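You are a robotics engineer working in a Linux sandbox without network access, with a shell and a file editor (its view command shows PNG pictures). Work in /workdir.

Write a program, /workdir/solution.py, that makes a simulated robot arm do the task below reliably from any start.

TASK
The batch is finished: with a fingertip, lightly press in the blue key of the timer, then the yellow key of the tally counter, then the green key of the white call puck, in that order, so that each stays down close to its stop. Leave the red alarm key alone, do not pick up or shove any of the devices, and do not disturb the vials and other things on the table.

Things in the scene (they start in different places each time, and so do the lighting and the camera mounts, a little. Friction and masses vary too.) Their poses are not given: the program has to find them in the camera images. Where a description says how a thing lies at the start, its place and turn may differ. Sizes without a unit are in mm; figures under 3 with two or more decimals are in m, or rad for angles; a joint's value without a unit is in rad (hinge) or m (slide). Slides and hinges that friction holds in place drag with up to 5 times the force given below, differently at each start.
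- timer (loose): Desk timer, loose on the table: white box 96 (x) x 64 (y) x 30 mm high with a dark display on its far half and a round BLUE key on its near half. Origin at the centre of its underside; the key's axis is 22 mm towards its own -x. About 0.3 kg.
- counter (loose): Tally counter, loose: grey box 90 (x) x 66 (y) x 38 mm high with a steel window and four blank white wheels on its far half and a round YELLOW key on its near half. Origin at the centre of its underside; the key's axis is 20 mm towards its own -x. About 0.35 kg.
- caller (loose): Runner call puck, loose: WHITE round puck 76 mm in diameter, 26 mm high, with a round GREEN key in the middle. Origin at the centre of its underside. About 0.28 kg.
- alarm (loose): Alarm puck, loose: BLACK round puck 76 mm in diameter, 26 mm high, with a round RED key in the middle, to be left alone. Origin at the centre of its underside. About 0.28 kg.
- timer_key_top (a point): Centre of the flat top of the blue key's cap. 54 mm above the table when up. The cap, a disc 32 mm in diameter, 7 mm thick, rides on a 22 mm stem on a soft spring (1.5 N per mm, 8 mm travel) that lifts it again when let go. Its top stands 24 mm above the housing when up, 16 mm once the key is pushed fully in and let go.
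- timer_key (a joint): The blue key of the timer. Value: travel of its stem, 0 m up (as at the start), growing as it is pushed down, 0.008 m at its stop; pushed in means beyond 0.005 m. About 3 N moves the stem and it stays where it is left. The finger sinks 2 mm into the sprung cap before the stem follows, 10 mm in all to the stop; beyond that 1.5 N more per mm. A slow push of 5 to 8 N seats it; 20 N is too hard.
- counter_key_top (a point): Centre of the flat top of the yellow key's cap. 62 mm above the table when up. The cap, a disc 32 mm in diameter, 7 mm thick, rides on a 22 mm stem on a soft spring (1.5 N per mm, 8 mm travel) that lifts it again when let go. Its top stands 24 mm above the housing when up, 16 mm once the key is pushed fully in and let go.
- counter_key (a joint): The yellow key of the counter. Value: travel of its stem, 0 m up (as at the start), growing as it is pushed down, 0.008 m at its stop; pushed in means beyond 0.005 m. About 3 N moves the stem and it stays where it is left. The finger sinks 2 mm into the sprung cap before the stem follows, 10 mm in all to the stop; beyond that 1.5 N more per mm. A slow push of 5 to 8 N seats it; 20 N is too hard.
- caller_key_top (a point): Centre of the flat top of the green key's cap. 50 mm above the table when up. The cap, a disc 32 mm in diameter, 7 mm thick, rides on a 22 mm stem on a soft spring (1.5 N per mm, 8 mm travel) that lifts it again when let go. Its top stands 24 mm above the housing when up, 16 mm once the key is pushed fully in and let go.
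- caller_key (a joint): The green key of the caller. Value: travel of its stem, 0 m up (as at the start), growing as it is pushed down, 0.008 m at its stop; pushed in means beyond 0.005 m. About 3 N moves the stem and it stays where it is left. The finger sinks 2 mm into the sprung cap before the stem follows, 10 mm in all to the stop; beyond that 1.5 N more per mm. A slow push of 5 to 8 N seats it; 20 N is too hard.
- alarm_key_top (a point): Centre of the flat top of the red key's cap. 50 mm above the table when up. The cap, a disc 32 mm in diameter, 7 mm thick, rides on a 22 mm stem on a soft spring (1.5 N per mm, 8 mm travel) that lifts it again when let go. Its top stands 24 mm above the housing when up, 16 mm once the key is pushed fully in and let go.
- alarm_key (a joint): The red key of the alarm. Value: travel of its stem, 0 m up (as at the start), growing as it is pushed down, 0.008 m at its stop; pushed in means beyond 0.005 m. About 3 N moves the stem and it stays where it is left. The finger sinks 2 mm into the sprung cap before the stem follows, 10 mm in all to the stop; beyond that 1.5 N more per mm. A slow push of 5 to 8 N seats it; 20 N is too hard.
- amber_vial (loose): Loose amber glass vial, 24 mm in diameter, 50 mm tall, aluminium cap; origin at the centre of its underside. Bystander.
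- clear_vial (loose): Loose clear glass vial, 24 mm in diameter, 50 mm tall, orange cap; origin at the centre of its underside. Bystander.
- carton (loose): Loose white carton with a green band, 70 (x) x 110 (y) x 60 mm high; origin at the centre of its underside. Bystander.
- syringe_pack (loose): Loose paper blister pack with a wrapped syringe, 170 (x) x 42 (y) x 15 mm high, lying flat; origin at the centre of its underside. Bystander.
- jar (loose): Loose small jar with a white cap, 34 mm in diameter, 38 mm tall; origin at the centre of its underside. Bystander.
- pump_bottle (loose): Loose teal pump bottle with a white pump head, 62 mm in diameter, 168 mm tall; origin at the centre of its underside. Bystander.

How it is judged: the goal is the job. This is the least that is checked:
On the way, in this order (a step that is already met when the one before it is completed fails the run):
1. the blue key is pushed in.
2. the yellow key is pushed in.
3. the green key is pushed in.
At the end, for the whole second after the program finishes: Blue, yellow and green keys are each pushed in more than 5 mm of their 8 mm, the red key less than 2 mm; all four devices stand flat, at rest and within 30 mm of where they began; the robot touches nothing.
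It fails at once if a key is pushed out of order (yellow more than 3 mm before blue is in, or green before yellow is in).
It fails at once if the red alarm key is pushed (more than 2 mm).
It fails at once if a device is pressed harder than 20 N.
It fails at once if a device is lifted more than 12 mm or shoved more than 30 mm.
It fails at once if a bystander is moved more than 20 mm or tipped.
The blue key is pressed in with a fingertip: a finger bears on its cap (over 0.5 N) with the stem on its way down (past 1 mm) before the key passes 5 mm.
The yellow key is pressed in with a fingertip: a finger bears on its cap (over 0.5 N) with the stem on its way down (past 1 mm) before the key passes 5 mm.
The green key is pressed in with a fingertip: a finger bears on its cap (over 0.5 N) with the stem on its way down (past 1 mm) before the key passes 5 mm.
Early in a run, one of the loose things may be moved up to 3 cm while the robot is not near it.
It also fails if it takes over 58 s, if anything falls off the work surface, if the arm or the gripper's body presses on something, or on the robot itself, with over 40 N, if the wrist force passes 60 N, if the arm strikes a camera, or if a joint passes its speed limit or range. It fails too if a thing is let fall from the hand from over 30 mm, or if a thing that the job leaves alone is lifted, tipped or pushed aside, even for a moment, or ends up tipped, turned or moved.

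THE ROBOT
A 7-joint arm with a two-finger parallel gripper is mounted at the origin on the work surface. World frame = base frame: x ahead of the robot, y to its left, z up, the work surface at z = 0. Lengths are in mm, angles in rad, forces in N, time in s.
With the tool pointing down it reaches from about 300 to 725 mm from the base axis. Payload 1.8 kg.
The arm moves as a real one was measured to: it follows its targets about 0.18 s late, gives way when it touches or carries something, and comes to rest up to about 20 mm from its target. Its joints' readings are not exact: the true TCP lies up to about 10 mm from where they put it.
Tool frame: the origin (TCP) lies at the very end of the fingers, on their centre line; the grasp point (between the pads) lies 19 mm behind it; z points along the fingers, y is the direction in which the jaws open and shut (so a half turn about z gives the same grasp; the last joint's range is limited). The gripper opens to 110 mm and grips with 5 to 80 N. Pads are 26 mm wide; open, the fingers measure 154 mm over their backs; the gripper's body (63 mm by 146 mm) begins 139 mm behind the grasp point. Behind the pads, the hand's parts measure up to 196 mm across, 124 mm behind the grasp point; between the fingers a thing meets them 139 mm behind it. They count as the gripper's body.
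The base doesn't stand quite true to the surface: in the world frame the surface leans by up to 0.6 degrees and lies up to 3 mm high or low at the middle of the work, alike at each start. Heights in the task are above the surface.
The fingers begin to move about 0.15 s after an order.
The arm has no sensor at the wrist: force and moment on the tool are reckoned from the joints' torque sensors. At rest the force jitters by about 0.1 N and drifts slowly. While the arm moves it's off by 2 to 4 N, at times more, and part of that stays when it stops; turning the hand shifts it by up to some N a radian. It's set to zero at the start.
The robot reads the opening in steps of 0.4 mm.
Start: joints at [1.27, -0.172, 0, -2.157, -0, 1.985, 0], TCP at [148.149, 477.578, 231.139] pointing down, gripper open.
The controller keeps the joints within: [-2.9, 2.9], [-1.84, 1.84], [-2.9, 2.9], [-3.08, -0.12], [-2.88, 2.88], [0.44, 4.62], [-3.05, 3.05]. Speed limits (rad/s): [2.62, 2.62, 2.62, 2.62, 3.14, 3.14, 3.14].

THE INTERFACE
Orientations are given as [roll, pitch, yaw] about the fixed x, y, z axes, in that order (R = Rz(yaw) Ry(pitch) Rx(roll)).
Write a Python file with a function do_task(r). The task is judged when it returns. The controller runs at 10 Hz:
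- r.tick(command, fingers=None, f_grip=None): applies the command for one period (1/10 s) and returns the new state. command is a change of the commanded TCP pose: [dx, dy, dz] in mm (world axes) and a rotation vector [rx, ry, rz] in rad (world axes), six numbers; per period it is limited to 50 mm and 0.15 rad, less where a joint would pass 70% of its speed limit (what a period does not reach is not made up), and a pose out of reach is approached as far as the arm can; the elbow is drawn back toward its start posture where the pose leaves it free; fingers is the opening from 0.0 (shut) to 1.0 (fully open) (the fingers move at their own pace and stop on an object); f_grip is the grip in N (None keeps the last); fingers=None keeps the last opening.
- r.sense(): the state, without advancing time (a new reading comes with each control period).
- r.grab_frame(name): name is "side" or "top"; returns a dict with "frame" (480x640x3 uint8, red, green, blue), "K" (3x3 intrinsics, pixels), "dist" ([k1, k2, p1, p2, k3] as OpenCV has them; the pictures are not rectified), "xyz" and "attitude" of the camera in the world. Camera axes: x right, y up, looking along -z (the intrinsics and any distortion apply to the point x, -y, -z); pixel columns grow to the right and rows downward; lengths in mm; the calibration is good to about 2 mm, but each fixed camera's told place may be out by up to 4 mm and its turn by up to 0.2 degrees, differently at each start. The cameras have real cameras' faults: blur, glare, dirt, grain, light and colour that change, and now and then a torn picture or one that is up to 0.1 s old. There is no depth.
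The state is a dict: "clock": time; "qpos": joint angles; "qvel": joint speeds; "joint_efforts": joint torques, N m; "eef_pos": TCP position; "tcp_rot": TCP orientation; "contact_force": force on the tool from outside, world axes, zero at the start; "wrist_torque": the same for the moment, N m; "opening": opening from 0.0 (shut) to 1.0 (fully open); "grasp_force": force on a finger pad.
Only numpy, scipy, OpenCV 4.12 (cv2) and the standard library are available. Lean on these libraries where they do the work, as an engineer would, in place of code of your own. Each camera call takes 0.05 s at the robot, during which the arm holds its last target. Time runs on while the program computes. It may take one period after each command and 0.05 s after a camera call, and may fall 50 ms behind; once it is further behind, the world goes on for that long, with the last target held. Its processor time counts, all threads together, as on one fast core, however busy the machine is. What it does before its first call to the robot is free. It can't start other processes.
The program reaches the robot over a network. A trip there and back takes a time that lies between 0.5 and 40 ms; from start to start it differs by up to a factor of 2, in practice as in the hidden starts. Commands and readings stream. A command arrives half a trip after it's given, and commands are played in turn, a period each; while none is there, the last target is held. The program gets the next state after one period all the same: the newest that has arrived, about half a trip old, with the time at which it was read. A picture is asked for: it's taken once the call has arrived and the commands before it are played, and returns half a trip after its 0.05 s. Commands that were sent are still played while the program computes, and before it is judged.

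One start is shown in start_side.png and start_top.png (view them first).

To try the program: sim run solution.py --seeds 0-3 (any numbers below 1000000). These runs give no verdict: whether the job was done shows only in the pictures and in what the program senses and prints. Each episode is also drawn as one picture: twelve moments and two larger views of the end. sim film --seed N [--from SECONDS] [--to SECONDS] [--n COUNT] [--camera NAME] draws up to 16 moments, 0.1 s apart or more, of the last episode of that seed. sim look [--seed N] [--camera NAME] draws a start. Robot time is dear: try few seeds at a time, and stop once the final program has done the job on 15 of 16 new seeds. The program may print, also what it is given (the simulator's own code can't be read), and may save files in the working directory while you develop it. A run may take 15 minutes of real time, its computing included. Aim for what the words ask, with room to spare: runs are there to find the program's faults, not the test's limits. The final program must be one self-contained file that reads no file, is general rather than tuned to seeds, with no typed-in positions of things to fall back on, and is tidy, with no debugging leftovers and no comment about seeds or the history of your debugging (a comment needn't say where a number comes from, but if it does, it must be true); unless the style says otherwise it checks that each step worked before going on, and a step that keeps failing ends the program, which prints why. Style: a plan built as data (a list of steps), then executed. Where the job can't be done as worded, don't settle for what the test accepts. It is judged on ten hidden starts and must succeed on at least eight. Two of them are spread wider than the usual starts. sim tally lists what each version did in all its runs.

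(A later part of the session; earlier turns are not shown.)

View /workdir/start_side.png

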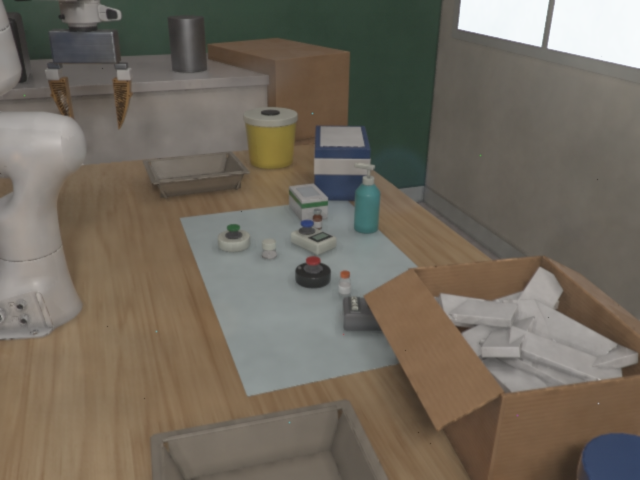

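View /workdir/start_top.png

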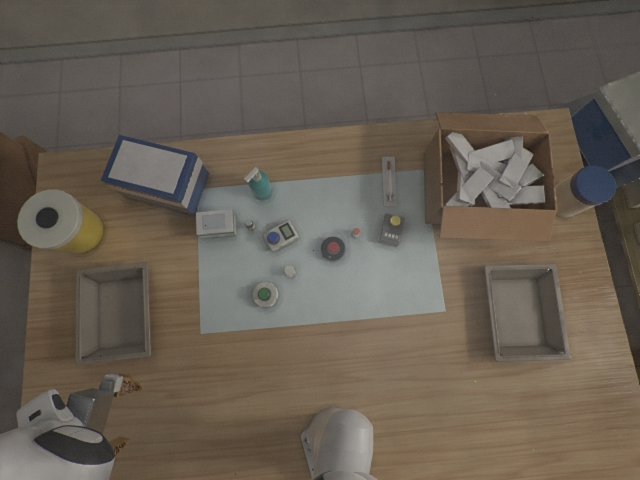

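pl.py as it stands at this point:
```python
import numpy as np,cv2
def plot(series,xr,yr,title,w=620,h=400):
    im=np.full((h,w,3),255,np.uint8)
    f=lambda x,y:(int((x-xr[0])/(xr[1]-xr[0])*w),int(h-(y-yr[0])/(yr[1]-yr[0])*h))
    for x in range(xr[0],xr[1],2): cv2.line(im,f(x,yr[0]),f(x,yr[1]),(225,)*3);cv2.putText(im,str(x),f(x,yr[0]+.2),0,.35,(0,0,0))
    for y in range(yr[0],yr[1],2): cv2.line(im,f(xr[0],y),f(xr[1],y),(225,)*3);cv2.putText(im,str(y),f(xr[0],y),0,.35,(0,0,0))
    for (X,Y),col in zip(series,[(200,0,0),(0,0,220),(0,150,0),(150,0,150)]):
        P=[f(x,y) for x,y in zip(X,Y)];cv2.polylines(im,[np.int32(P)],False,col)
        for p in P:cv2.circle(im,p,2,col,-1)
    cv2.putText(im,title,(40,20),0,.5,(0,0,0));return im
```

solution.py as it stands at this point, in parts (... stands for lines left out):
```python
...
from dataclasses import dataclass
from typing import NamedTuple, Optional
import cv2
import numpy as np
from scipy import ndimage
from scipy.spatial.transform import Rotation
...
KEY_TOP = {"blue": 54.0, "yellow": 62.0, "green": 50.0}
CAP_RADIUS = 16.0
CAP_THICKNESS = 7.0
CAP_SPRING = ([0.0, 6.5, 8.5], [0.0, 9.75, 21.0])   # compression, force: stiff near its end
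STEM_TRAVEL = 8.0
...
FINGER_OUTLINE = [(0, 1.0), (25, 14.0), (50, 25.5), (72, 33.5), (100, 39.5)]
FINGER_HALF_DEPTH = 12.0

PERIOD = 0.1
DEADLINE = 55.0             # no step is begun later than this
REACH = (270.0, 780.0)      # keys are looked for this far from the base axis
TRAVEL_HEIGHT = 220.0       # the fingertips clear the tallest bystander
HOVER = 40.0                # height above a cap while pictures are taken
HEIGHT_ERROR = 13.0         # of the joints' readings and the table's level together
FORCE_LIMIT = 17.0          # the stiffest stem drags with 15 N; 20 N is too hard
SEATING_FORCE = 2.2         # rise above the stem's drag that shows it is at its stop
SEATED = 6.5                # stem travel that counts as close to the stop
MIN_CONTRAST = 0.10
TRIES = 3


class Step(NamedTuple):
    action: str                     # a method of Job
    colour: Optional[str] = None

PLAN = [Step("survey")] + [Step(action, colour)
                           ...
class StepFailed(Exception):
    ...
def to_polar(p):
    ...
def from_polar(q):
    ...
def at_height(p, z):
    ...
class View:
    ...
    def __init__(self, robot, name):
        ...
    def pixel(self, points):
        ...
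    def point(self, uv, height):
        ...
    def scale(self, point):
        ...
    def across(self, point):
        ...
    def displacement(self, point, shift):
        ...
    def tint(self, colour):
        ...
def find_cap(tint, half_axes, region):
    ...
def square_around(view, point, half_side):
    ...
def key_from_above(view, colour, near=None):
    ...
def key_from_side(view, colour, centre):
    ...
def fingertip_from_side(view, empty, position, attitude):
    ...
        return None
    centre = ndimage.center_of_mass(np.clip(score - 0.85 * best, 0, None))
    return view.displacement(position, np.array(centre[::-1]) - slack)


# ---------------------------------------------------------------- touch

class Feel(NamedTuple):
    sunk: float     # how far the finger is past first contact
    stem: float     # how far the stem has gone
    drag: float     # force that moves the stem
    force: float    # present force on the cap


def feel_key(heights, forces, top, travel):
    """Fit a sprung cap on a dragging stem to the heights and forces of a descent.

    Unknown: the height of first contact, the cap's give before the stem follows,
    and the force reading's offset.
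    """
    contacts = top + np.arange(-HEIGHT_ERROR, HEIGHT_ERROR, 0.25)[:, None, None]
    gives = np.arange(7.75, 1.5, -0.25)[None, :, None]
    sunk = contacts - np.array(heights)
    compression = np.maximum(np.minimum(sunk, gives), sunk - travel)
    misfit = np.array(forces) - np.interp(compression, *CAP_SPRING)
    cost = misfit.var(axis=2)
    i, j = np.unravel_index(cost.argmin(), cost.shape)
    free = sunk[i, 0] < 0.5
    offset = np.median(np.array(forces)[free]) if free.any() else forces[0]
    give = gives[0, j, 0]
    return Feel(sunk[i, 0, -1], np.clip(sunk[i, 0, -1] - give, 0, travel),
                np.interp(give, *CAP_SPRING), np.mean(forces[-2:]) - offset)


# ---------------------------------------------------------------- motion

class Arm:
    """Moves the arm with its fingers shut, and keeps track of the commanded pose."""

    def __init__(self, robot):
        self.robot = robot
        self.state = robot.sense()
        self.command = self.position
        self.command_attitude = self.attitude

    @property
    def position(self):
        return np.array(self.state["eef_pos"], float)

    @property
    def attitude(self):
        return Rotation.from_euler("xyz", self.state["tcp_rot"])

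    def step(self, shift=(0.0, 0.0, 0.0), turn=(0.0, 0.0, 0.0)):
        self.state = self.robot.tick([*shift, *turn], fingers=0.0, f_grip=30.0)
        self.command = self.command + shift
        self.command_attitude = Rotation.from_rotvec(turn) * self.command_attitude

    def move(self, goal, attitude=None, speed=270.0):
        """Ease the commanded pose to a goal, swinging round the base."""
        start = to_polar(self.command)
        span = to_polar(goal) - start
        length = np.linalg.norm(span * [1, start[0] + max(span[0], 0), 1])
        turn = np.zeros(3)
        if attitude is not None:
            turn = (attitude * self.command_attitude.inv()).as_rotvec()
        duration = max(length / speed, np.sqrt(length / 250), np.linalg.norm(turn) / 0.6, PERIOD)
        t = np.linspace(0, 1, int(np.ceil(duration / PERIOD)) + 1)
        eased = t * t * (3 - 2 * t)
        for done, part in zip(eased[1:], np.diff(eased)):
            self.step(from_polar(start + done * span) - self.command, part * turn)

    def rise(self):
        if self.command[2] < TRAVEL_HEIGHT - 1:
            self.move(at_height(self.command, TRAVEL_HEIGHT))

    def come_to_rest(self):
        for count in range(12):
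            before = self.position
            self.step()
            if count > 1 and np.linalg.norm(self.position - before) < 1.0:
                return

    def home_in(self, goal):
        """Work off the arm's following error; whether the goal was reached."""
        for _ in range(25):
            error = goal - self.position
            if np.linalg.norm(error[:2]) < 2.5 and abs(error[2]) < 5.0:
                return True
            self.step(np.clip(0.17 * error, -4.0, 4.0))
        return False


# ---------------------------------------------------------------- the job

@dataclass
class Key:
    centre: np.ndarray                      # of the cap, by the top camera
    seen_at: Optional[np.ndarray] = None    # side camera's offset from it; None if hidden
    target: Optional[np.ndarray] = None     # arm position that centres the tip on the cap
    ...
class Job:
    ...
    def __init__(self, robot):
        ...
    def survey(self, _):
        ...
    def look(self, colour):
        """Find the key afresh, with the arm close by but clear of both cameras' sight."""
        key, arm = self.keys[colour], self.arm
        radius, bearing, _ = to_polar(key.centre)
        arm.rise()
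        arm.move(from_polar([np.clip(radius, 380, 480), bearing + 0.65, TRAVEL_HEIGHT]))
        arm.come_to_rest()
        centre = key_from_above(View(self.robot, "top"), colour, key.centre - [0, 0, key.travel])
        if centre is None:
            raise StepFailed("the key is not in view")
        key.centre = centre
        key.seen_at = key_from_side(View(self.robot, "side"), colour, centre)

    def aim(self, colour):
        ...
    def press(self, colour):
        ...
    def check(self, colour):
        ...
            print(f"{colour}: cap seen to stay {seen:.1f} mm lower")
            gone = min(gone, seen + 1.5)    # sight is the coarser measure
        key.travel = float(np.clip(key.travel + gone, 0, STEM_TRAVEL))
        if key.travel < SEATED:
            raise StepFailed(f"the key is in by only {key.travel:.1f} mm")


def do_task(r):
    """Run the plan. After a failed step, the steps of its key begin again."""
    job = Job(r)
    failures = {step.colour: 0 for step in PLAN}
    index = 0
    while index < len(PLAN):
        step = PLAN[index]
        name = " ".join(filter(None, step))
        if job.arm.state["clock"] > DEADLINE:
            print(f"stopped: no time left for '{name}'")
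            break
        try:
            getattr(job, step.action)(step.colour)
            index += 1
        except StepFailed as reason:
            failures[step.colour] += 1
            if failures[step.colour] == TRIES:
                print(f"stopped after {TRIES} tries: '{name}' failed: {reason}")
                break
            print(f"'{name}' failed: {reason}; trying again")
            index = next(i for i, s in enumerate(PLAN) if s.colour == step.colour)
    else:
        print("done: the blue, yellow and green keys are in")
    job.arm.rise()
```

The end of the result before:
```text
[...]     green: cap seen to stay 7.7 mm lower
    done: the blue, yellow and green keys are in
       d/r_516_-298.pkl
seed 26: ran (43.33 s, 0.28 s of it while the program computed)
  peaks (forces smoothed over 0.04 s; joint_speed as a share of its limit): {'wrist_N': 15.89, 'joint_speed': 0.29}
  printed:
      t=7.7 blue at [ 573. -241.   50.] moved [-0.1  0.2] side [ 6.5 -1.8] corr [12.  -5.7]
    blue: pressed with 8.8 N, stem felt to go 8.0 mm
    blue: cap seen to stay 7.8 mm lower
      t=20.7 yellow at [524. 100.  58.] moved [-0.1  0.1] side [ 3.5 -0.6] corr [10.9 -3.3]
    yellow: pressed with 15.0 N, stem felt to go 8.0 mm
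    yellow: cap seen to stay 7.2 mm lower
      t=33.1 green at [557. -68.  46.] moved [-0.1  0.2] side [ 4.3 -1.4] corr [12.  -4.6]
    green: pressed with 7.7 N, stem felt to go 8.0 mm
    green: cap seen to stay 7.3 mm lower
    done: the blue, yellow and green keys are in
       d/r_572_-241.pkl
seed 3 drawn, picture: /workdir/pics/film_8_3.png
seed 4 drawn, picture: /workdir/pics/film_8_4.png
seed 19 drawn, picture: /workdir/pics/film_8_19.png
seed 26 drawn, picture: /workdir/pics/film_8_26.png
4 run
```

```bash
cd /workdir; cat > ev.py <<'E'
import pickle,sys,glob,os
from solution import *
from pl import plot
np.set_printoptions(suppress=True,precision=1,linewidth=200)
class Fk:
    def __init__(s,l):s.l=list(l)
    def grab_frame(s,n):return s.l.pop(0)
def view(fr,tag,n,last=False):
    l=[f for t,c,f,_ in fr if t==tag and c==n]
    return View(Fk(l[-3:] if last else l),n) if l else None
def redtint(v): r,g,b=cv2.split(v.log_rgb);return r-np.maximum(g,b)
files=sorted(glob.glob('d/r_*.pkl'),key=os.path.getmtime)[-int(sys.argv[1]):]
rows=[];P=[]
for n in files:
    log,fr,info=pickle.load(open(n,'rb'));print(n)
    T0,T1=view(fr,('survey',None),'top'),view(fr,('end',None),'top');S0,S1=view(fr,('survey',None),'side'),view(fr,('end',None),'side')
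    row=[]
    for c in KEY_TOP:
        _,k,tg=[x for x in info[1:] if x[0]==c][-1]
        L=[(a,s) for t,a,s in log if t==('press',c)]
        z=np.array([KEY_TOP[c]-s['eef_pos'][2] for _,s in L]);F=np.array([s['contact_force'] for _,s in L]);xy=np.array([s['eef_pos'][:2]-tg[:2] for _,s in L])
        row.append(plot([(z,F[:,2]),(z,xy[:,0]),(z,xy[:,1])],(-20,18),(-6,20),n+c,480,300))
        i=np.argmax(z>-3);j=z.argmax();mv=None
        if T1:
            KEY_TOP[c]-=8;e=key_from_above(T1,c,k);KEY_TOP[c]+=8
            mv=None if e is None else (e-k)[:2]
        print('  ',c,'xy err at contact',xy[i],'bottom',xy[j],'lat F',np.abs(F[:,:2]-F[0,:2]).max(0),'device moved',mv,'ticks',len(L))
    P.append(np.hstack(row))
    if T1:
        g=lambda v:np.exp(v.log_rgb[130:360,150:490,::-1])-10
        a,b=g(T0),g(T1);b=b*np.median(a/(b+1),axis=(0,1));gn=130/a.mean()
        s=np.exp(S1.log_rgb[160:390,160:500,::-1])-10
        rows.append(np.hstack([b*gn,np.abs(a-b)*gn*4,s*130/s.mean()]).clip(0,255).astype(np.uint8))
cv2.imwrite('m1.png',np.vstack(P[-6:]))
if len(rows)%2:rows.append(rows[0]*0)
cv2.imwrite('m2.png',np.vstack([np.hstack(rows[i:i+2]) for i in range(0,len(rows),2)]))
E
python3 ev.py 4
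```

View /workdir/m1.png

View /workdir/m2.png

View /workdir/pics/film_8_4.png

```text
d/r_620_23.pkl
   blue xy err at contact [1.5 0.4] bottom [2.6 0.3] lat F [2.1 1.7] device moved [ 3.2 -0.4] ticks 34
   yellow xy err at contact [ 1.9 -0. ] bottom [ 2.2 -0.1] lat F [3.9 2.1] device moved [ 2.1 -1.9] ticks 52
   green xy err at contact [1.3 0.2] bottom [3.1 0.8] lat F [4.6 1.9] device moved [5.3 1.5] ticks 42
d/r_572_-241.pkl
   blue xy err at contact [ 2.7 -1.4] bottom [ 2.9 -1.4] lat F [2.3 2. ] device moved [ 2.6 -1.7] ticks 42
   yellow xy err at contact [2.3 0.6] bottom [3.8 1. ] lat F [4.8 1.7] device moved [4.6 0.8] ticks 53
   green xy err at contact [2.4 0.4] bottom [4.2 0.5] lat F [3.9 1.1] device moved [ 4.7 -0.2] ticks 39
d/r_522_-262.pkl
   blue xy err at contact [ 3.  -0.9] bottom [ 3.2 -1. ] lat F [3.7 2.5] device moved [ 1.9 -1.3] ticks 42
   yellow xy err at contact [2.5 0. ] bottom [2.7 0.1] lat F [3.5 1.1] device moved [1.3 0.4] ticks 35
   green xy err at contact [1.9 0.4] bottom [3.7 0.6] lat F [3.1 1.3] device moved [4.4 0.6] ticks 41
d/r_516_-298.pkl
   blue xy err at contact [ 1.9 -1.5] bottom [ 2.2 -1.5] lat F [2.1 2.4] device moved [ 2.6 -1.5] ticks 52
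   yellow xy err at contact [1.2 0.5] bottom [1.2 0.8] lat F [4.2 3.8] device moved [1.4 1.1] ticks 48
   green xy err at contact [1.7 1.2] bottom [2.1 1.3] lat F [5.7 1. ] device moved [ 3.1 -0.1] ticks 48
```

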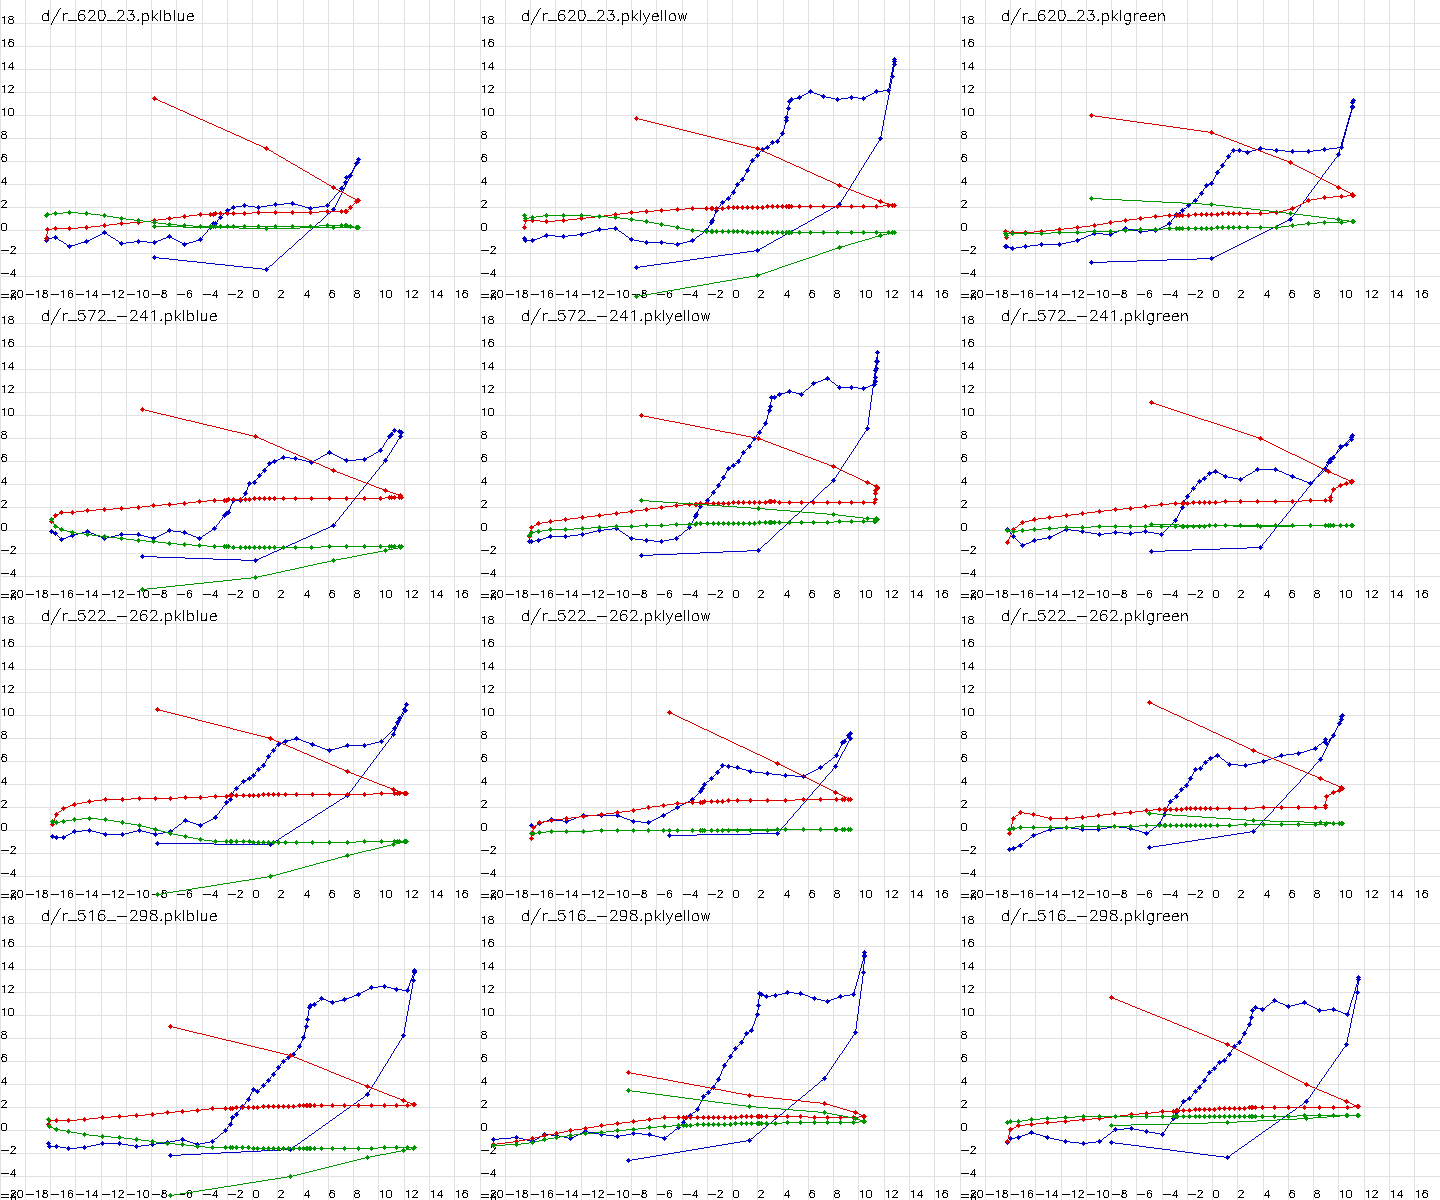

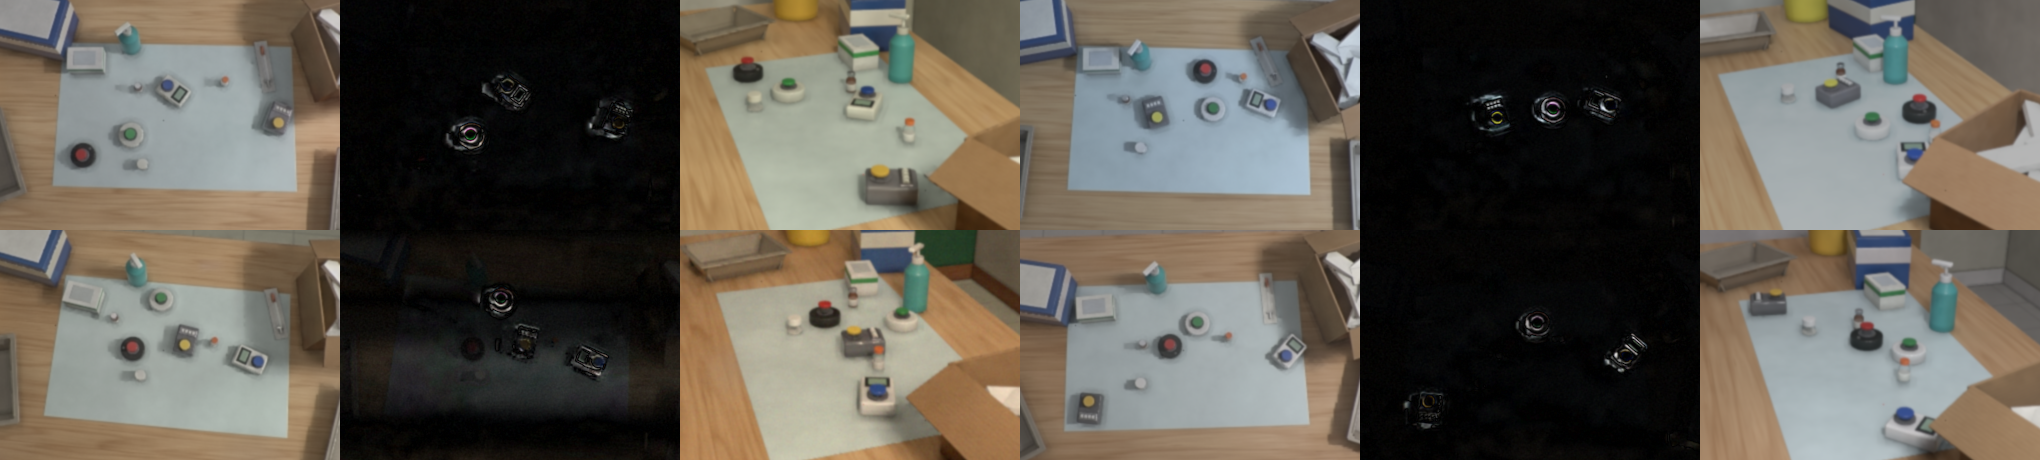

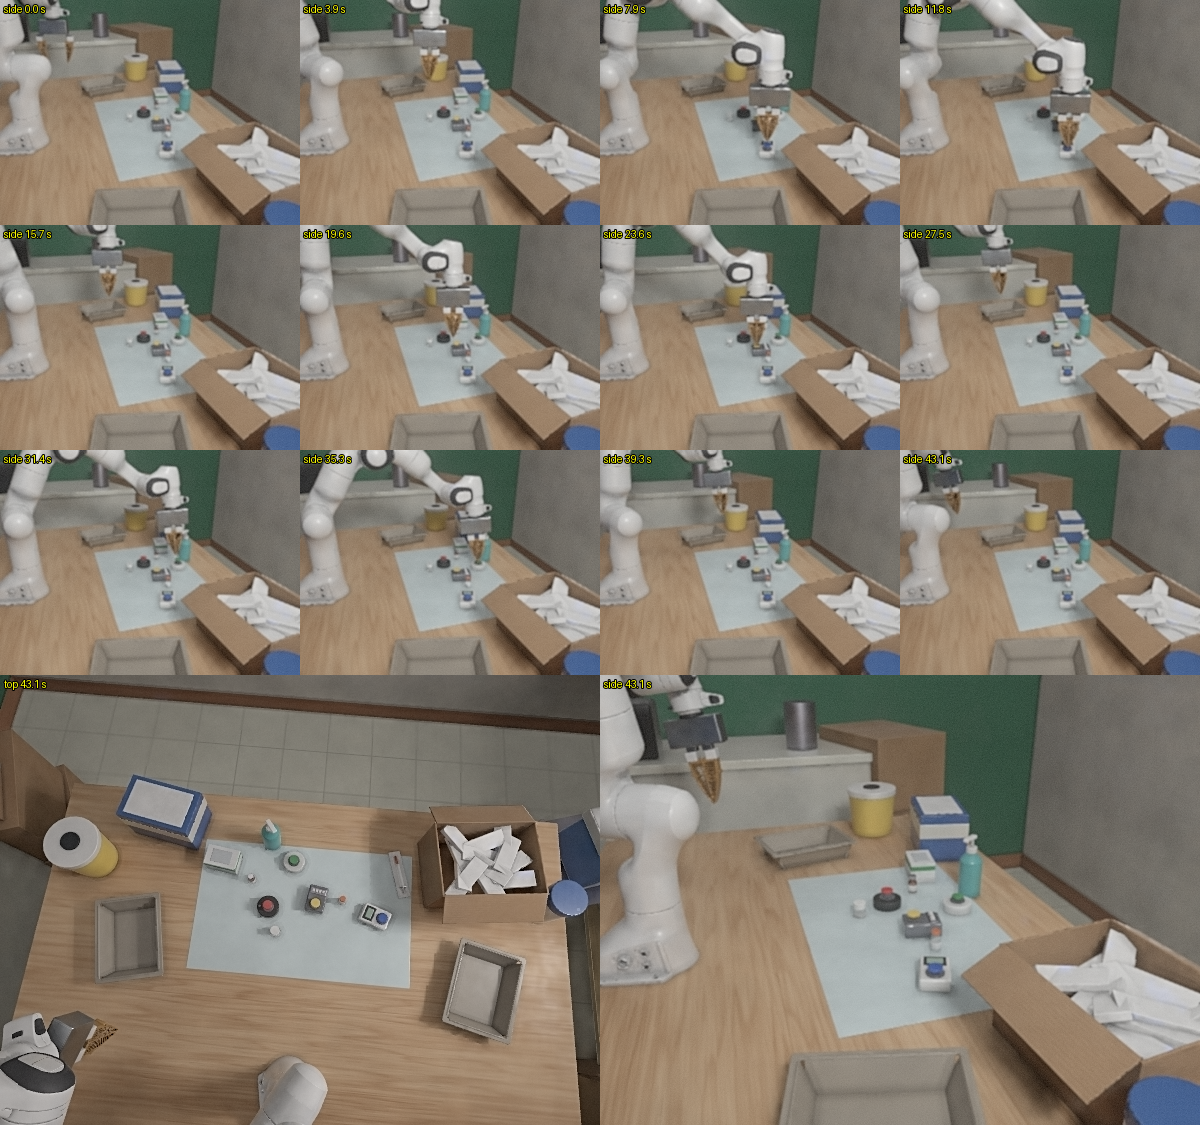

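```bash
cd /workdir; cat > ed.py <<'E'
s=open('solution.py').read()
def rep(a,b):
    global s
    assert s.count(a)==1,a
    s=s.replace(a,b)
def between(a,b,new):
    global s
    i=s.index(a);j=s.index(b,i);s=s[:i]+new+s[j:]
rep('''HEIGHT_ERROR = 13.0 ''','''HIGH_HOVER = 120.0          # the same, where something hides the cap from the side
HEIGHT_ERROR = 13.0 ''')
rep('''MIN_CONTRAST = 0.10
''','''RELEASE_PULL = 12.0         # towards the base: the arm drifts outward as it unloads
MIN_CONTRAST = 0.10         # of a cap's tint against its surroundings
''')
between('class Feel','# ---------------------------------------------------------------- motion','''class Feel(NamedTuple):
    contact: float  # height at which the finger met the cap
    stem: float     # how far the stem is in
    drag: float     # force that moves the stem
    force: float    # present force on the cap


def feel_key(heights, forces, top, first_contact):
    """Fit a sprung cap on a dragging stem to the heights and forces of a descent.

    Unknown are the height of contact, the cap's give before the stem follows, and the
    force reading's offset. If the cap was met in an earlier try, at `first_contact`,
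    the stem is already in by as much as the cap is now lower.
    """
    heights, forces = np.array(heights), np.array(forces)
    if first_contact is None:
        contacts = top + np.arange(-HEIGHT_ERROR, HEIGHT_ERROR, 0.25)
        already = np.zeros_like(contacts)
    else:
        contacts = first_contact + np.arange(-STEM_TRAVEL - 2, 4, 0.25)
        already = np.clip(first_contact - contacts, 0, STEM_TRAVEL)
    gives = np.arange(7.75, 1.5, -0.25)
    sunk = contacts[:, None, None] - heights
    stem = np.clip(sunk - gives[:, None], 0, STEM_TRAVEL - already[:, None, None])
    cost = (forces - np.interp(sunk - stem, *CAP_SPRING)).var(axis=2)
    i, j = np.unravel_index(cost.argmin(), cost.shape)
    offset = np.median(forces[heights >= min(contacts[i], heights[0])])
    return Feel(contacts[i], already[i] + stem[i, j, -1],
                np.interp(gives[j], *CAP_SPRING), forces[-2:].mean() - offset)


''')
rep('''    def step(self, shift''','''    @property
    def force(self):
        return np.array(self.state["contact_force"], float)

    def step(self, shift''')
between('    target: Optional','class Job','''    lost: bool = False                      # the side camera lost it under the hand
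    target: Optional[np.ndarray] = None     # arm position that centres the tip on the cap
    first_contact: Optional[float] = None   # arm height at which the cap was first met
    travel: float = 0.0                     # of the stem, as felt
    presses: int = 0


''')
between('        centre = key_from_above(View(self.robot, "top"), colour, key.centre -','def do_task','''        centre = key_from_above(View(self.robot, "top"), colour, key.centre)
        if centre is None:
            raise StepFailed("the key is not in view")
        unreliable = key.lost and np.linalg.norm(centre - key.centre) < 4.0
        key.centre = centre
        key.seen_at = None if unreliable else key_from_side(View(self.robot, "side"), colour, centre)

    def aim(self, colour):
        """Bring the fingertips just above the cap, centred by the side camera."""
        key, arm, top = self.keys[colour], self.arm, KEY_TOP[colour]
        hidden = key.seen_at is None
        across = self.empty.across(key.centre)
        # Far out the hand leans back: that eases the reach and clears tall things beyond.
        lean = np.interp(key.centre[0], [500, 650], [0.0, 0.15])
        attitude = Rotation.from_euler("xyz", [np.pi - lean, 0, np.arctan2(across[0], -across[1])])
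        arm.move(at_height(key.centre, TRAVEL_HEIGHT), attitude)
        arm.move(at_height(key.centre, top + (HIGH_HOVER if hidden else HOVER)))
        arm.come_to_rest()

        view = View(self.robot, "side")
        arm.state = self.robot.sense()
        if hidden:      # the other keys show how the two cameras differ
            others = [k.seen_at[0] for k in self.keys.values() if k.seen_at is not None]
            cap_offset = np.mean(others) if others else 0.0
        else:
            seen_at = key_from_side(view, colour, key.centre)
            key.lost = seen_at is None or np.linalg.norm(seen_at - key.seen_at) > 3.5
            if key.lost:
                raise StepFailed("the key is not where it was seen")
            cap_offset = seen_at[0]
        tip_offset = fingertip_from_side(view, self.empty, arm.position, arm.attitude)
        if tip_offset is None:
            raise StepFailed("the fingertips are not in view")

        key.target = key.centre + (cap_offset - tip_offset[0]) * across
        if hidden:
            arm.move(at_height(key.target, top + HOVER))
            arm.come_to_rest()
        if not arm.home_in(at_height(key.target, top + HEIGHT_ERROR + 4)):
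            raise StepFailed("the arm does not get above the key")

    def press(self, colour):
        """Push down slowly until the stem is felt to meet its stop, then let go."""
        key, arm, top = self.keys[colour], self.arm, KEY_TOP[colour]
        lowest = top - HEIGHT_ERROR if key.first_contact is None else key.first_contact - STEM_TRAVEL
        hold, free_force = key.target[:2], None
        heights, forces = [], []
        for _ in range(110):
            heights.append(arm.position[2])
            forces.append(arm.force)
            feel = feel_key(heights, [f[2] for f in forces], top, key.first_contact)
            sunk = feel.contact - heights[-1]
            if free_force is None and sunk > 0 and feel.force > 2.0:
                hold, free_force = arm.position[:2], np.median(forces[-10:], axis=0)
            seated = feel.stem > STEM_TRAVEL - 1.0 and feel.force > feel.drag + SEATING_FORCE
            missed = sunk > 18.0 or (free_force is None and heights[-1] < lowest - 4.0)
            if seated or missed or feel.force > FORCE_LIMIT:
                break
            sideways = 0.1 * (hold - arm.position[:2])
            if free_force is not None:      # give way sideways, so the device is not dragged
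                sideways += 0.12 * (arm.force - free_force)[:2]
            arm.step([*sideways, -np.interp(feel.force, [9.0, 15.0], [1.3, 0.7])])

        arm.step([0.0, 0.0, 5.0])
        radius, bearing, _ = to_polar(arm.command)
        arm.move(from_polar([radius - RELEASE_PULL, bearing, top + HOVER]))
        if missed or free_force is None:
            raise StepFailed("the finger did not bear on the cap")
        if key.first_contact is None:
            key.first_contact = feel.contact
        key.travel = feel.stem
        key.presses += 1
        print(f"{colour}: pressed with {feel.force:.1f} N, stem felt to be in {feel.stem:.1f} mm")

    def check(self, colour):
        """Make sure the key is in. A first press is also checked by sight where possible;
        a repeated one has felt how low the cap stayed, which is the finer measure."""
        key = self.keys[colour]
        self.arm.rise()
        if key.travel < SEATED:
            raise StepFailed(f"the key is in by only {key.travel:.1f} mm")
        if key.presses > 1 or key.seen_at is None:
            return
        seen_at = key_from_side(View(self.robot, "side"), colour, key.centre)
        if seen_at is not None:
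            drop = key.seen_at[1] - seen_at[1]
            print(f"{colour}: cap seen to stay {drop:.1f} mm lower")
            if drop < SEATED - 1.0:
                raise StepFailed("the cap does not look low enough")


''')
open('solution.py','w').write(s)
E
python3 ed.py; cat solution.py dev_tail.py > dev.py
# fault injection: blue "moves" after the look, yellow's first press is cut short, green is hidden from the side
(cat solution.py; cat <<'E'
_l,_p=Job.look,Job.press;_n=set()
def _look(self,c):
    _l(self,c)
    if c=='blue' and 'b' not in _n: _n.add('b');self.keys[c].centre=self.keys[c].centre+[3,20,0]
    if c=='green': self.keys[c].seen_at=None
def _press(self,c):
    global feel_key
    f=feel_key
    if c=='yellow' and 'y' not in _n:
        _n.add('y')
        def g(*a):
            x=f(*a);return x._replace(force=17.1) if x.stem>2.5 else x
        feel_key=g
    try:_p(self,c)
    finally:feel_key=f
Job.look,Job.press=_look,_press
E
cat dev_tail.py) > inj.py; sim run inj.py --seeds 2; sim run dev.py --seeds 1,10,16; python3 ev.py 4
```

View /workdir/m1.png

View /workdir/m2.png

```text
seed 2: ran (54.58 s)
  peaks (forces smoothed over 0.04 s; joint_speed as a share of its limit): {'wrist_N': 13.06, 'joint_speed': 0.23}
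  printed:
    'aim blue' failed: the key is not where it was seen; trying again
      t=13.7 blue at [554. -82.  50.] moved [-0.3  0. ] side [-2.9 -0.2] corr [ 3.8 -1.4]
    blue: pressed with 10.4 N, stem felt to be in 8.0 mm
    blue: cap seen to stay 8.0 mm lower
      t=25.4 yellow at [ 516. -237.   58.] moved [-0.4 -0.1] side [-3.4 -1.5] corr [ 2.5 -1. ]
    yellow: pressed with 17.1 N, stem felt to be in 3.5 mm
    'check yellow' failed: the key is in by only 3.5 mm; trying again
      t=35.8 yellow at [ 516. -236.   58.] moved [-0.7  1. ] side [-2.6 -8.1] corr [ 3.4 -1.3]
    yellow: pressed with 6.6 N, stem felt to be in 8.0 mm
      t=48.2 green at [576.  63.  46.] moved [-0.1 -0.1] side None corr [ 3.2 -1.1]
    green: pressed with 8.8 N, stem felt to be in 8.0 mm
    done: the blue, yellow and green keys are in
       d/r_554_-81.pkl
seed 2 drawn, picture: /workdir/pics/film_9_2.png
1 run
seed 1: ran (40.87 s, 0.28 s of it while the program computed)
  peaks (forces smoothed over 0.04 s; joint_speed as a share of its limit): {'wrist_N': 16.03, 'joint_speed': 0.44}
  printed:
      t=7.1 blue at [599. 354.  50.] moved [0. 0.] side [ 7.8 -7.5] corr [12.1 -3.5]
    blue: pressed with 13.7 N, stem felt to be in 8.0 mm
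    blue: cap seen to stay 7.9 mm lower
      t=19.2 yellow at [ 430. -184.   58.] moved [-0. -0.] side [ 5.8 -9.2] corr [10.2 -2.8]
    yellow: pressed with 8.6 N, stem felt to be in 8.0 mm
    yellow: cap seen to stay 8.4 mm lower
      t=31.3 green at [456.  97.  46.] moved [-0.1 -0. ] side [ 5.7 -6.2] corr [10.4 -2.5]
    green: pressed with 10.8 N, stem felt to be in 8.0 mm
    green: cap seen to stay 8.0 mm lower
    done: the blue, yellow and green keys are in
       d/r_598_354.pkl
seed 10: ran (41.62 s, 0.15 s of it while the program computed)
  peaks (forces smoothed over 0.04 s; joint_speed as a share of its limit): {'wrist_N': 14.9, 'joint_speed': 0.29}
  printed:
      t=6.6 blue at [431.  47.  50.] moved [-0.   0.1] side [-1.7  4.1] corr [ 7.4 -1.6]
    blue: pressed with 9.0 N, stem felt to be in 8.0 mm
    blue: cap seen to stay 7.8 mm lower
      t=17.1 yellow at [ 343. -306.   58.] moved [ 0. -0.] side [-0.9  2.6] corr [ 4.9 -0.9]
    yellow: pressed with 9.8 N, stem felt to be in 8.0 mm
    yellow: cap seen to stay 8.9 mm lower
      t=31.2 green at [550. 259.  46.] moved [-0.1  0.1] side [-2.7  4.5] corr [ 5.5 -1.5]
    green: pressed with 14.5 N, stem felt to be in 8.0 mm
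    green: cap seen to stay 7.2 mm lower
    done: the blue, yellow and green keys are in
       d/r_431_47.pkl
seed 16: ran (44.53 s, 0.12 s of it while the program computed)
  peaks (forces smoothed over 0.04 s; joint_speed as a share of its limit): {'wrist_N': 15.09, 'joint_speed': 0.36}
  printed:
      t=8.1 blue at [ 453. -334.   50.] moved [-0.1  0.1] side [ 1.8 -0.9] corr [ 7.4 -2.4]
    blue: pressed with 14.2 N, stem felt to be in 8.0 mm
    blue: cap seen to stay 8.2 mm lower
      t=22.5 yellow at [665.  30.  58.] moved [-0.  0.] side [-0.3 -0.3] corr [ 8.3 -3.4]
    yellow: pressed with 11.1 N, stem felt to be in 8.0 mm
    yellow: cap seen to stay 7.6 mm lower
      t=35.3 green at [467. 140.  46.] moved [-0.1 -0.2] side [-1.   0.5] corr [ 8.9 -1.9]
    green: pressed with 8.9 N, stem felt to be in 8.0 mm
    green: cap seen to stay 7.9 mm lower
    done: the blue, yellow and green keys are in
       d/r_453_-334.pkl
seed 1 drawn, picture: /workdir/pics/film_12_1.png
seed 10 drawn, picture: /workdir/pics/film_12_10.png
seed 16 drawn, picture: /workdir/pics/film_12_16.png
3 run
d/r_554_-81.pkl
   blue xy err at contact [0.9 0.5] bottom [1.1 0.7] lat F [4.6 1.8] device moved None ticks 44
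   yellow xy err at contact [-0.1 -0.2] bottom [ 2.1 -0.4] lat F [2.7 2.1] device moved None ticks 66
   green xy err at contact [1.  0.1] bottom [1.  0.4] lat F [3.3 1.3] device moved None ticks 42
d/r_598_354.pkl
   blue xy err at contact [1.3 0.6] bottom [1.1 0.7] lat F [3.8 2.5] device moved [1.4 1. ] ticks 52
   yellow xy err at contact [ 2.4 -1.4] bottom [ 2.6 -1.2] lat F [3.6 2.6] device moved [ 1.6 -0.6] ticks 40
   green xy err at contact [2.4 0.1] bottom [2.5 0.3] lat F [3.  1.5] device moved [1.9 0.4] ticks 42
d/r_431_47.pkl
   blue xy err at contact [ 1.7 -0.2] bottom [1.9 0.1] lat F [3.6 1.7] device moved [2.8 0.4] ticks 40
   yellow xy err at contact [ 1.2 -1.4] bottom [ 1.4 -1.3] lat F [2.  1.9] device moved [ 1.7 -1.2] ticks 41
   green xy err at contact [ 0.4 -0. ] bottom [1.2 0.7] lat F [3.3 3.1] device moved [2.6 1.1] ticks 50
d/r_453_-334.pkl
   blue xy err at contact [ 3.1 -0.3] bottom [ 3.2 -0.1] lat F [2.7 3.5] device moved [ 0.9 -0.9] ticks 51
   yellow xy err at contact [1.9 0.1] bottom [ 3.2 -0. ] lat F [2.9 1.7] device moved [ 3.6 -0.6] ticks 46
   green xy err at contact [1.8 0.4] bottom [1.9 0.6] lat F [2.4 2.2] device moved [2.7 0.8] ticks 41
```

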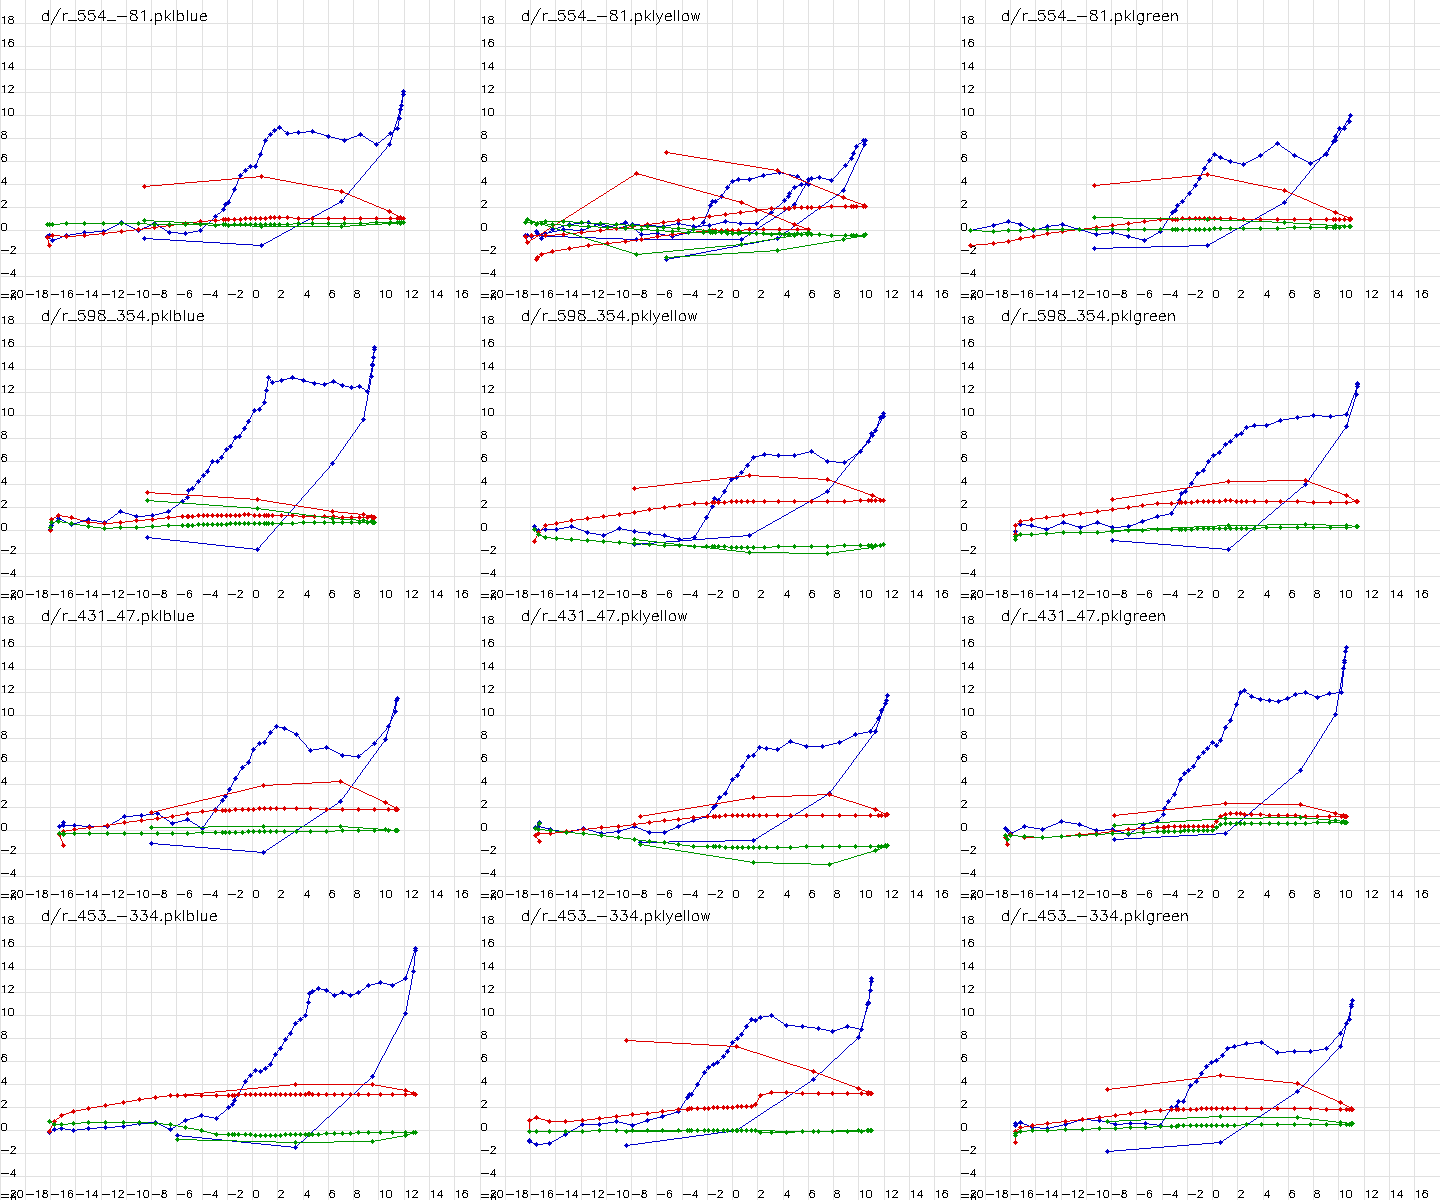

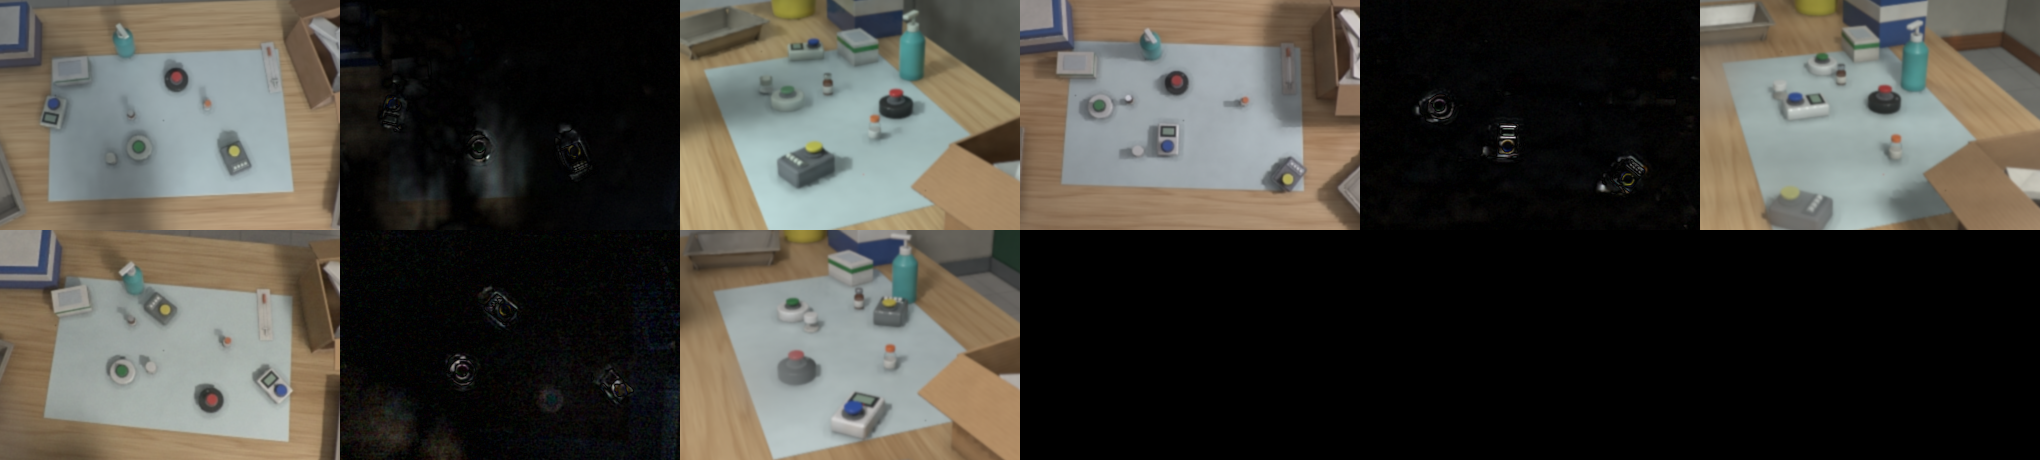

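```bash
cd /workdir; mkdir -p lk; for s in $(seq 100 249); do p=$(sim look --seed $s --camera top | awk '{print $2}'); mv $p lk/$s.png; done
cat > t7.py <<'E'
import pickle,glob,solution
from solution import *
f0=pickle.load(open('d/ex1.pkl','rb'))[1][0][2]
class Fk:
    def __init__(s,f):s.f=f
    def grab_frame(s,n):return s.f
mm=cv2.minMaxLoc;B=[]
def spy(a,m=None):
    r=mm(a,m);b=a.copy();cv2.circle(b,r[3],12,0,-1);B.append((r[1],mm(b,m)[1]));return r
cv2.minMaxLoc=spy
res={c:[] for c in KEY_TOP};crops=[]
for p in sorted(glob.glob('lk/*.png')):
    im=cv2.imread(p);T=View(Fk(dict(f0,frame=im[...,::-1])),'top')
    for c in KEY_TOP:
        B.clear();k=key_from_above(T,c);res[c].append((round(B[0][0],2),round(B[0][1],2),p[3:6]))
        if k is None or len(B)>1:print(p,c,k,B)
        crops.append(np.zeros((50,50,3),np.uint8) if k is None else cv2.resize(cv2.getRectSubPix(im,(25,25),tuple(T.pixel(k))),(50,50)))
for c in res: print(c,sorted(res[c])[:5],sorted(res[c],key=lambda x:-x[1])[:3])
cv2.imwrite('m1.png',np.vstack([np.hstack(crops[i:i+30]) for i in range(0,450,30)]))
E
python3 t7.py; sim run dev.py --seeds 0; python3 ev.py 1 >/dev/null; python3 t7.py >/dev/null
```

View /workdir/m1.png

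```text
lk/125.png green None [(0.08549127727746964, 0.026671960949897766)]
blue [(0.14, 0.02, '116'), (0.17, 0.02, '123'), (0.18, 0.02, '158'), (0.19, 0.02, '151'), (0.2, 0.01, '177')] [(0.4, 0.14, '190'), (0.41, 0.06, '121'), (0.4, 0.06, '223')]
yellow [(0.24, 0.04, '125'), (0.25, 0.03, '115'), (0.25, 0.04, '156'), (0.25, 0.06, '127'), (0.26, 0.06, '116')] [(0.47, 0.21, '241'), (0.42, 0.16, '222'), (0.4, 0.15, '105')]
green [(0.09, 0.03, '125'), (0.11, 0.06, '245'), (0.12, 0.04, '177'), (0.15, 0.04, '185'), (0.16, 0.05, '156')] [(0.36, 0.1, '227'), (0.38, 0.09, '209'), (0.37, 0.08, '103')]
seed 0: stopped at 3.14 s: the program stopped with an error, or used up its computing time (3.14 s)
  peaks (forces smoothed over 0.04 s; joint_speed as a share of its limit): {'wrist_N': 0.53, 'joint_speed': 0.05}
  printed:
    Traceback (most recent call last):
      File "/workdir/dev.py", line 492, in do_task
        b=info[0]['blue'];n=f'd/r_{int(b[0])}_{int(b[1])}.pkl';print('  ',n)
          ~~~~~~~^^^^^^^^
    KeyError: 'blue'
    'survey' failed: the blue key is not in view; trying again
    'survey' failed: the blue key is not in view; trying again
    stopped after 3 tries: 'survey' failed: the blue key is not in view
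seed 0 drawn, picture: /workdir/pics/film_13_0.png
1 run
```

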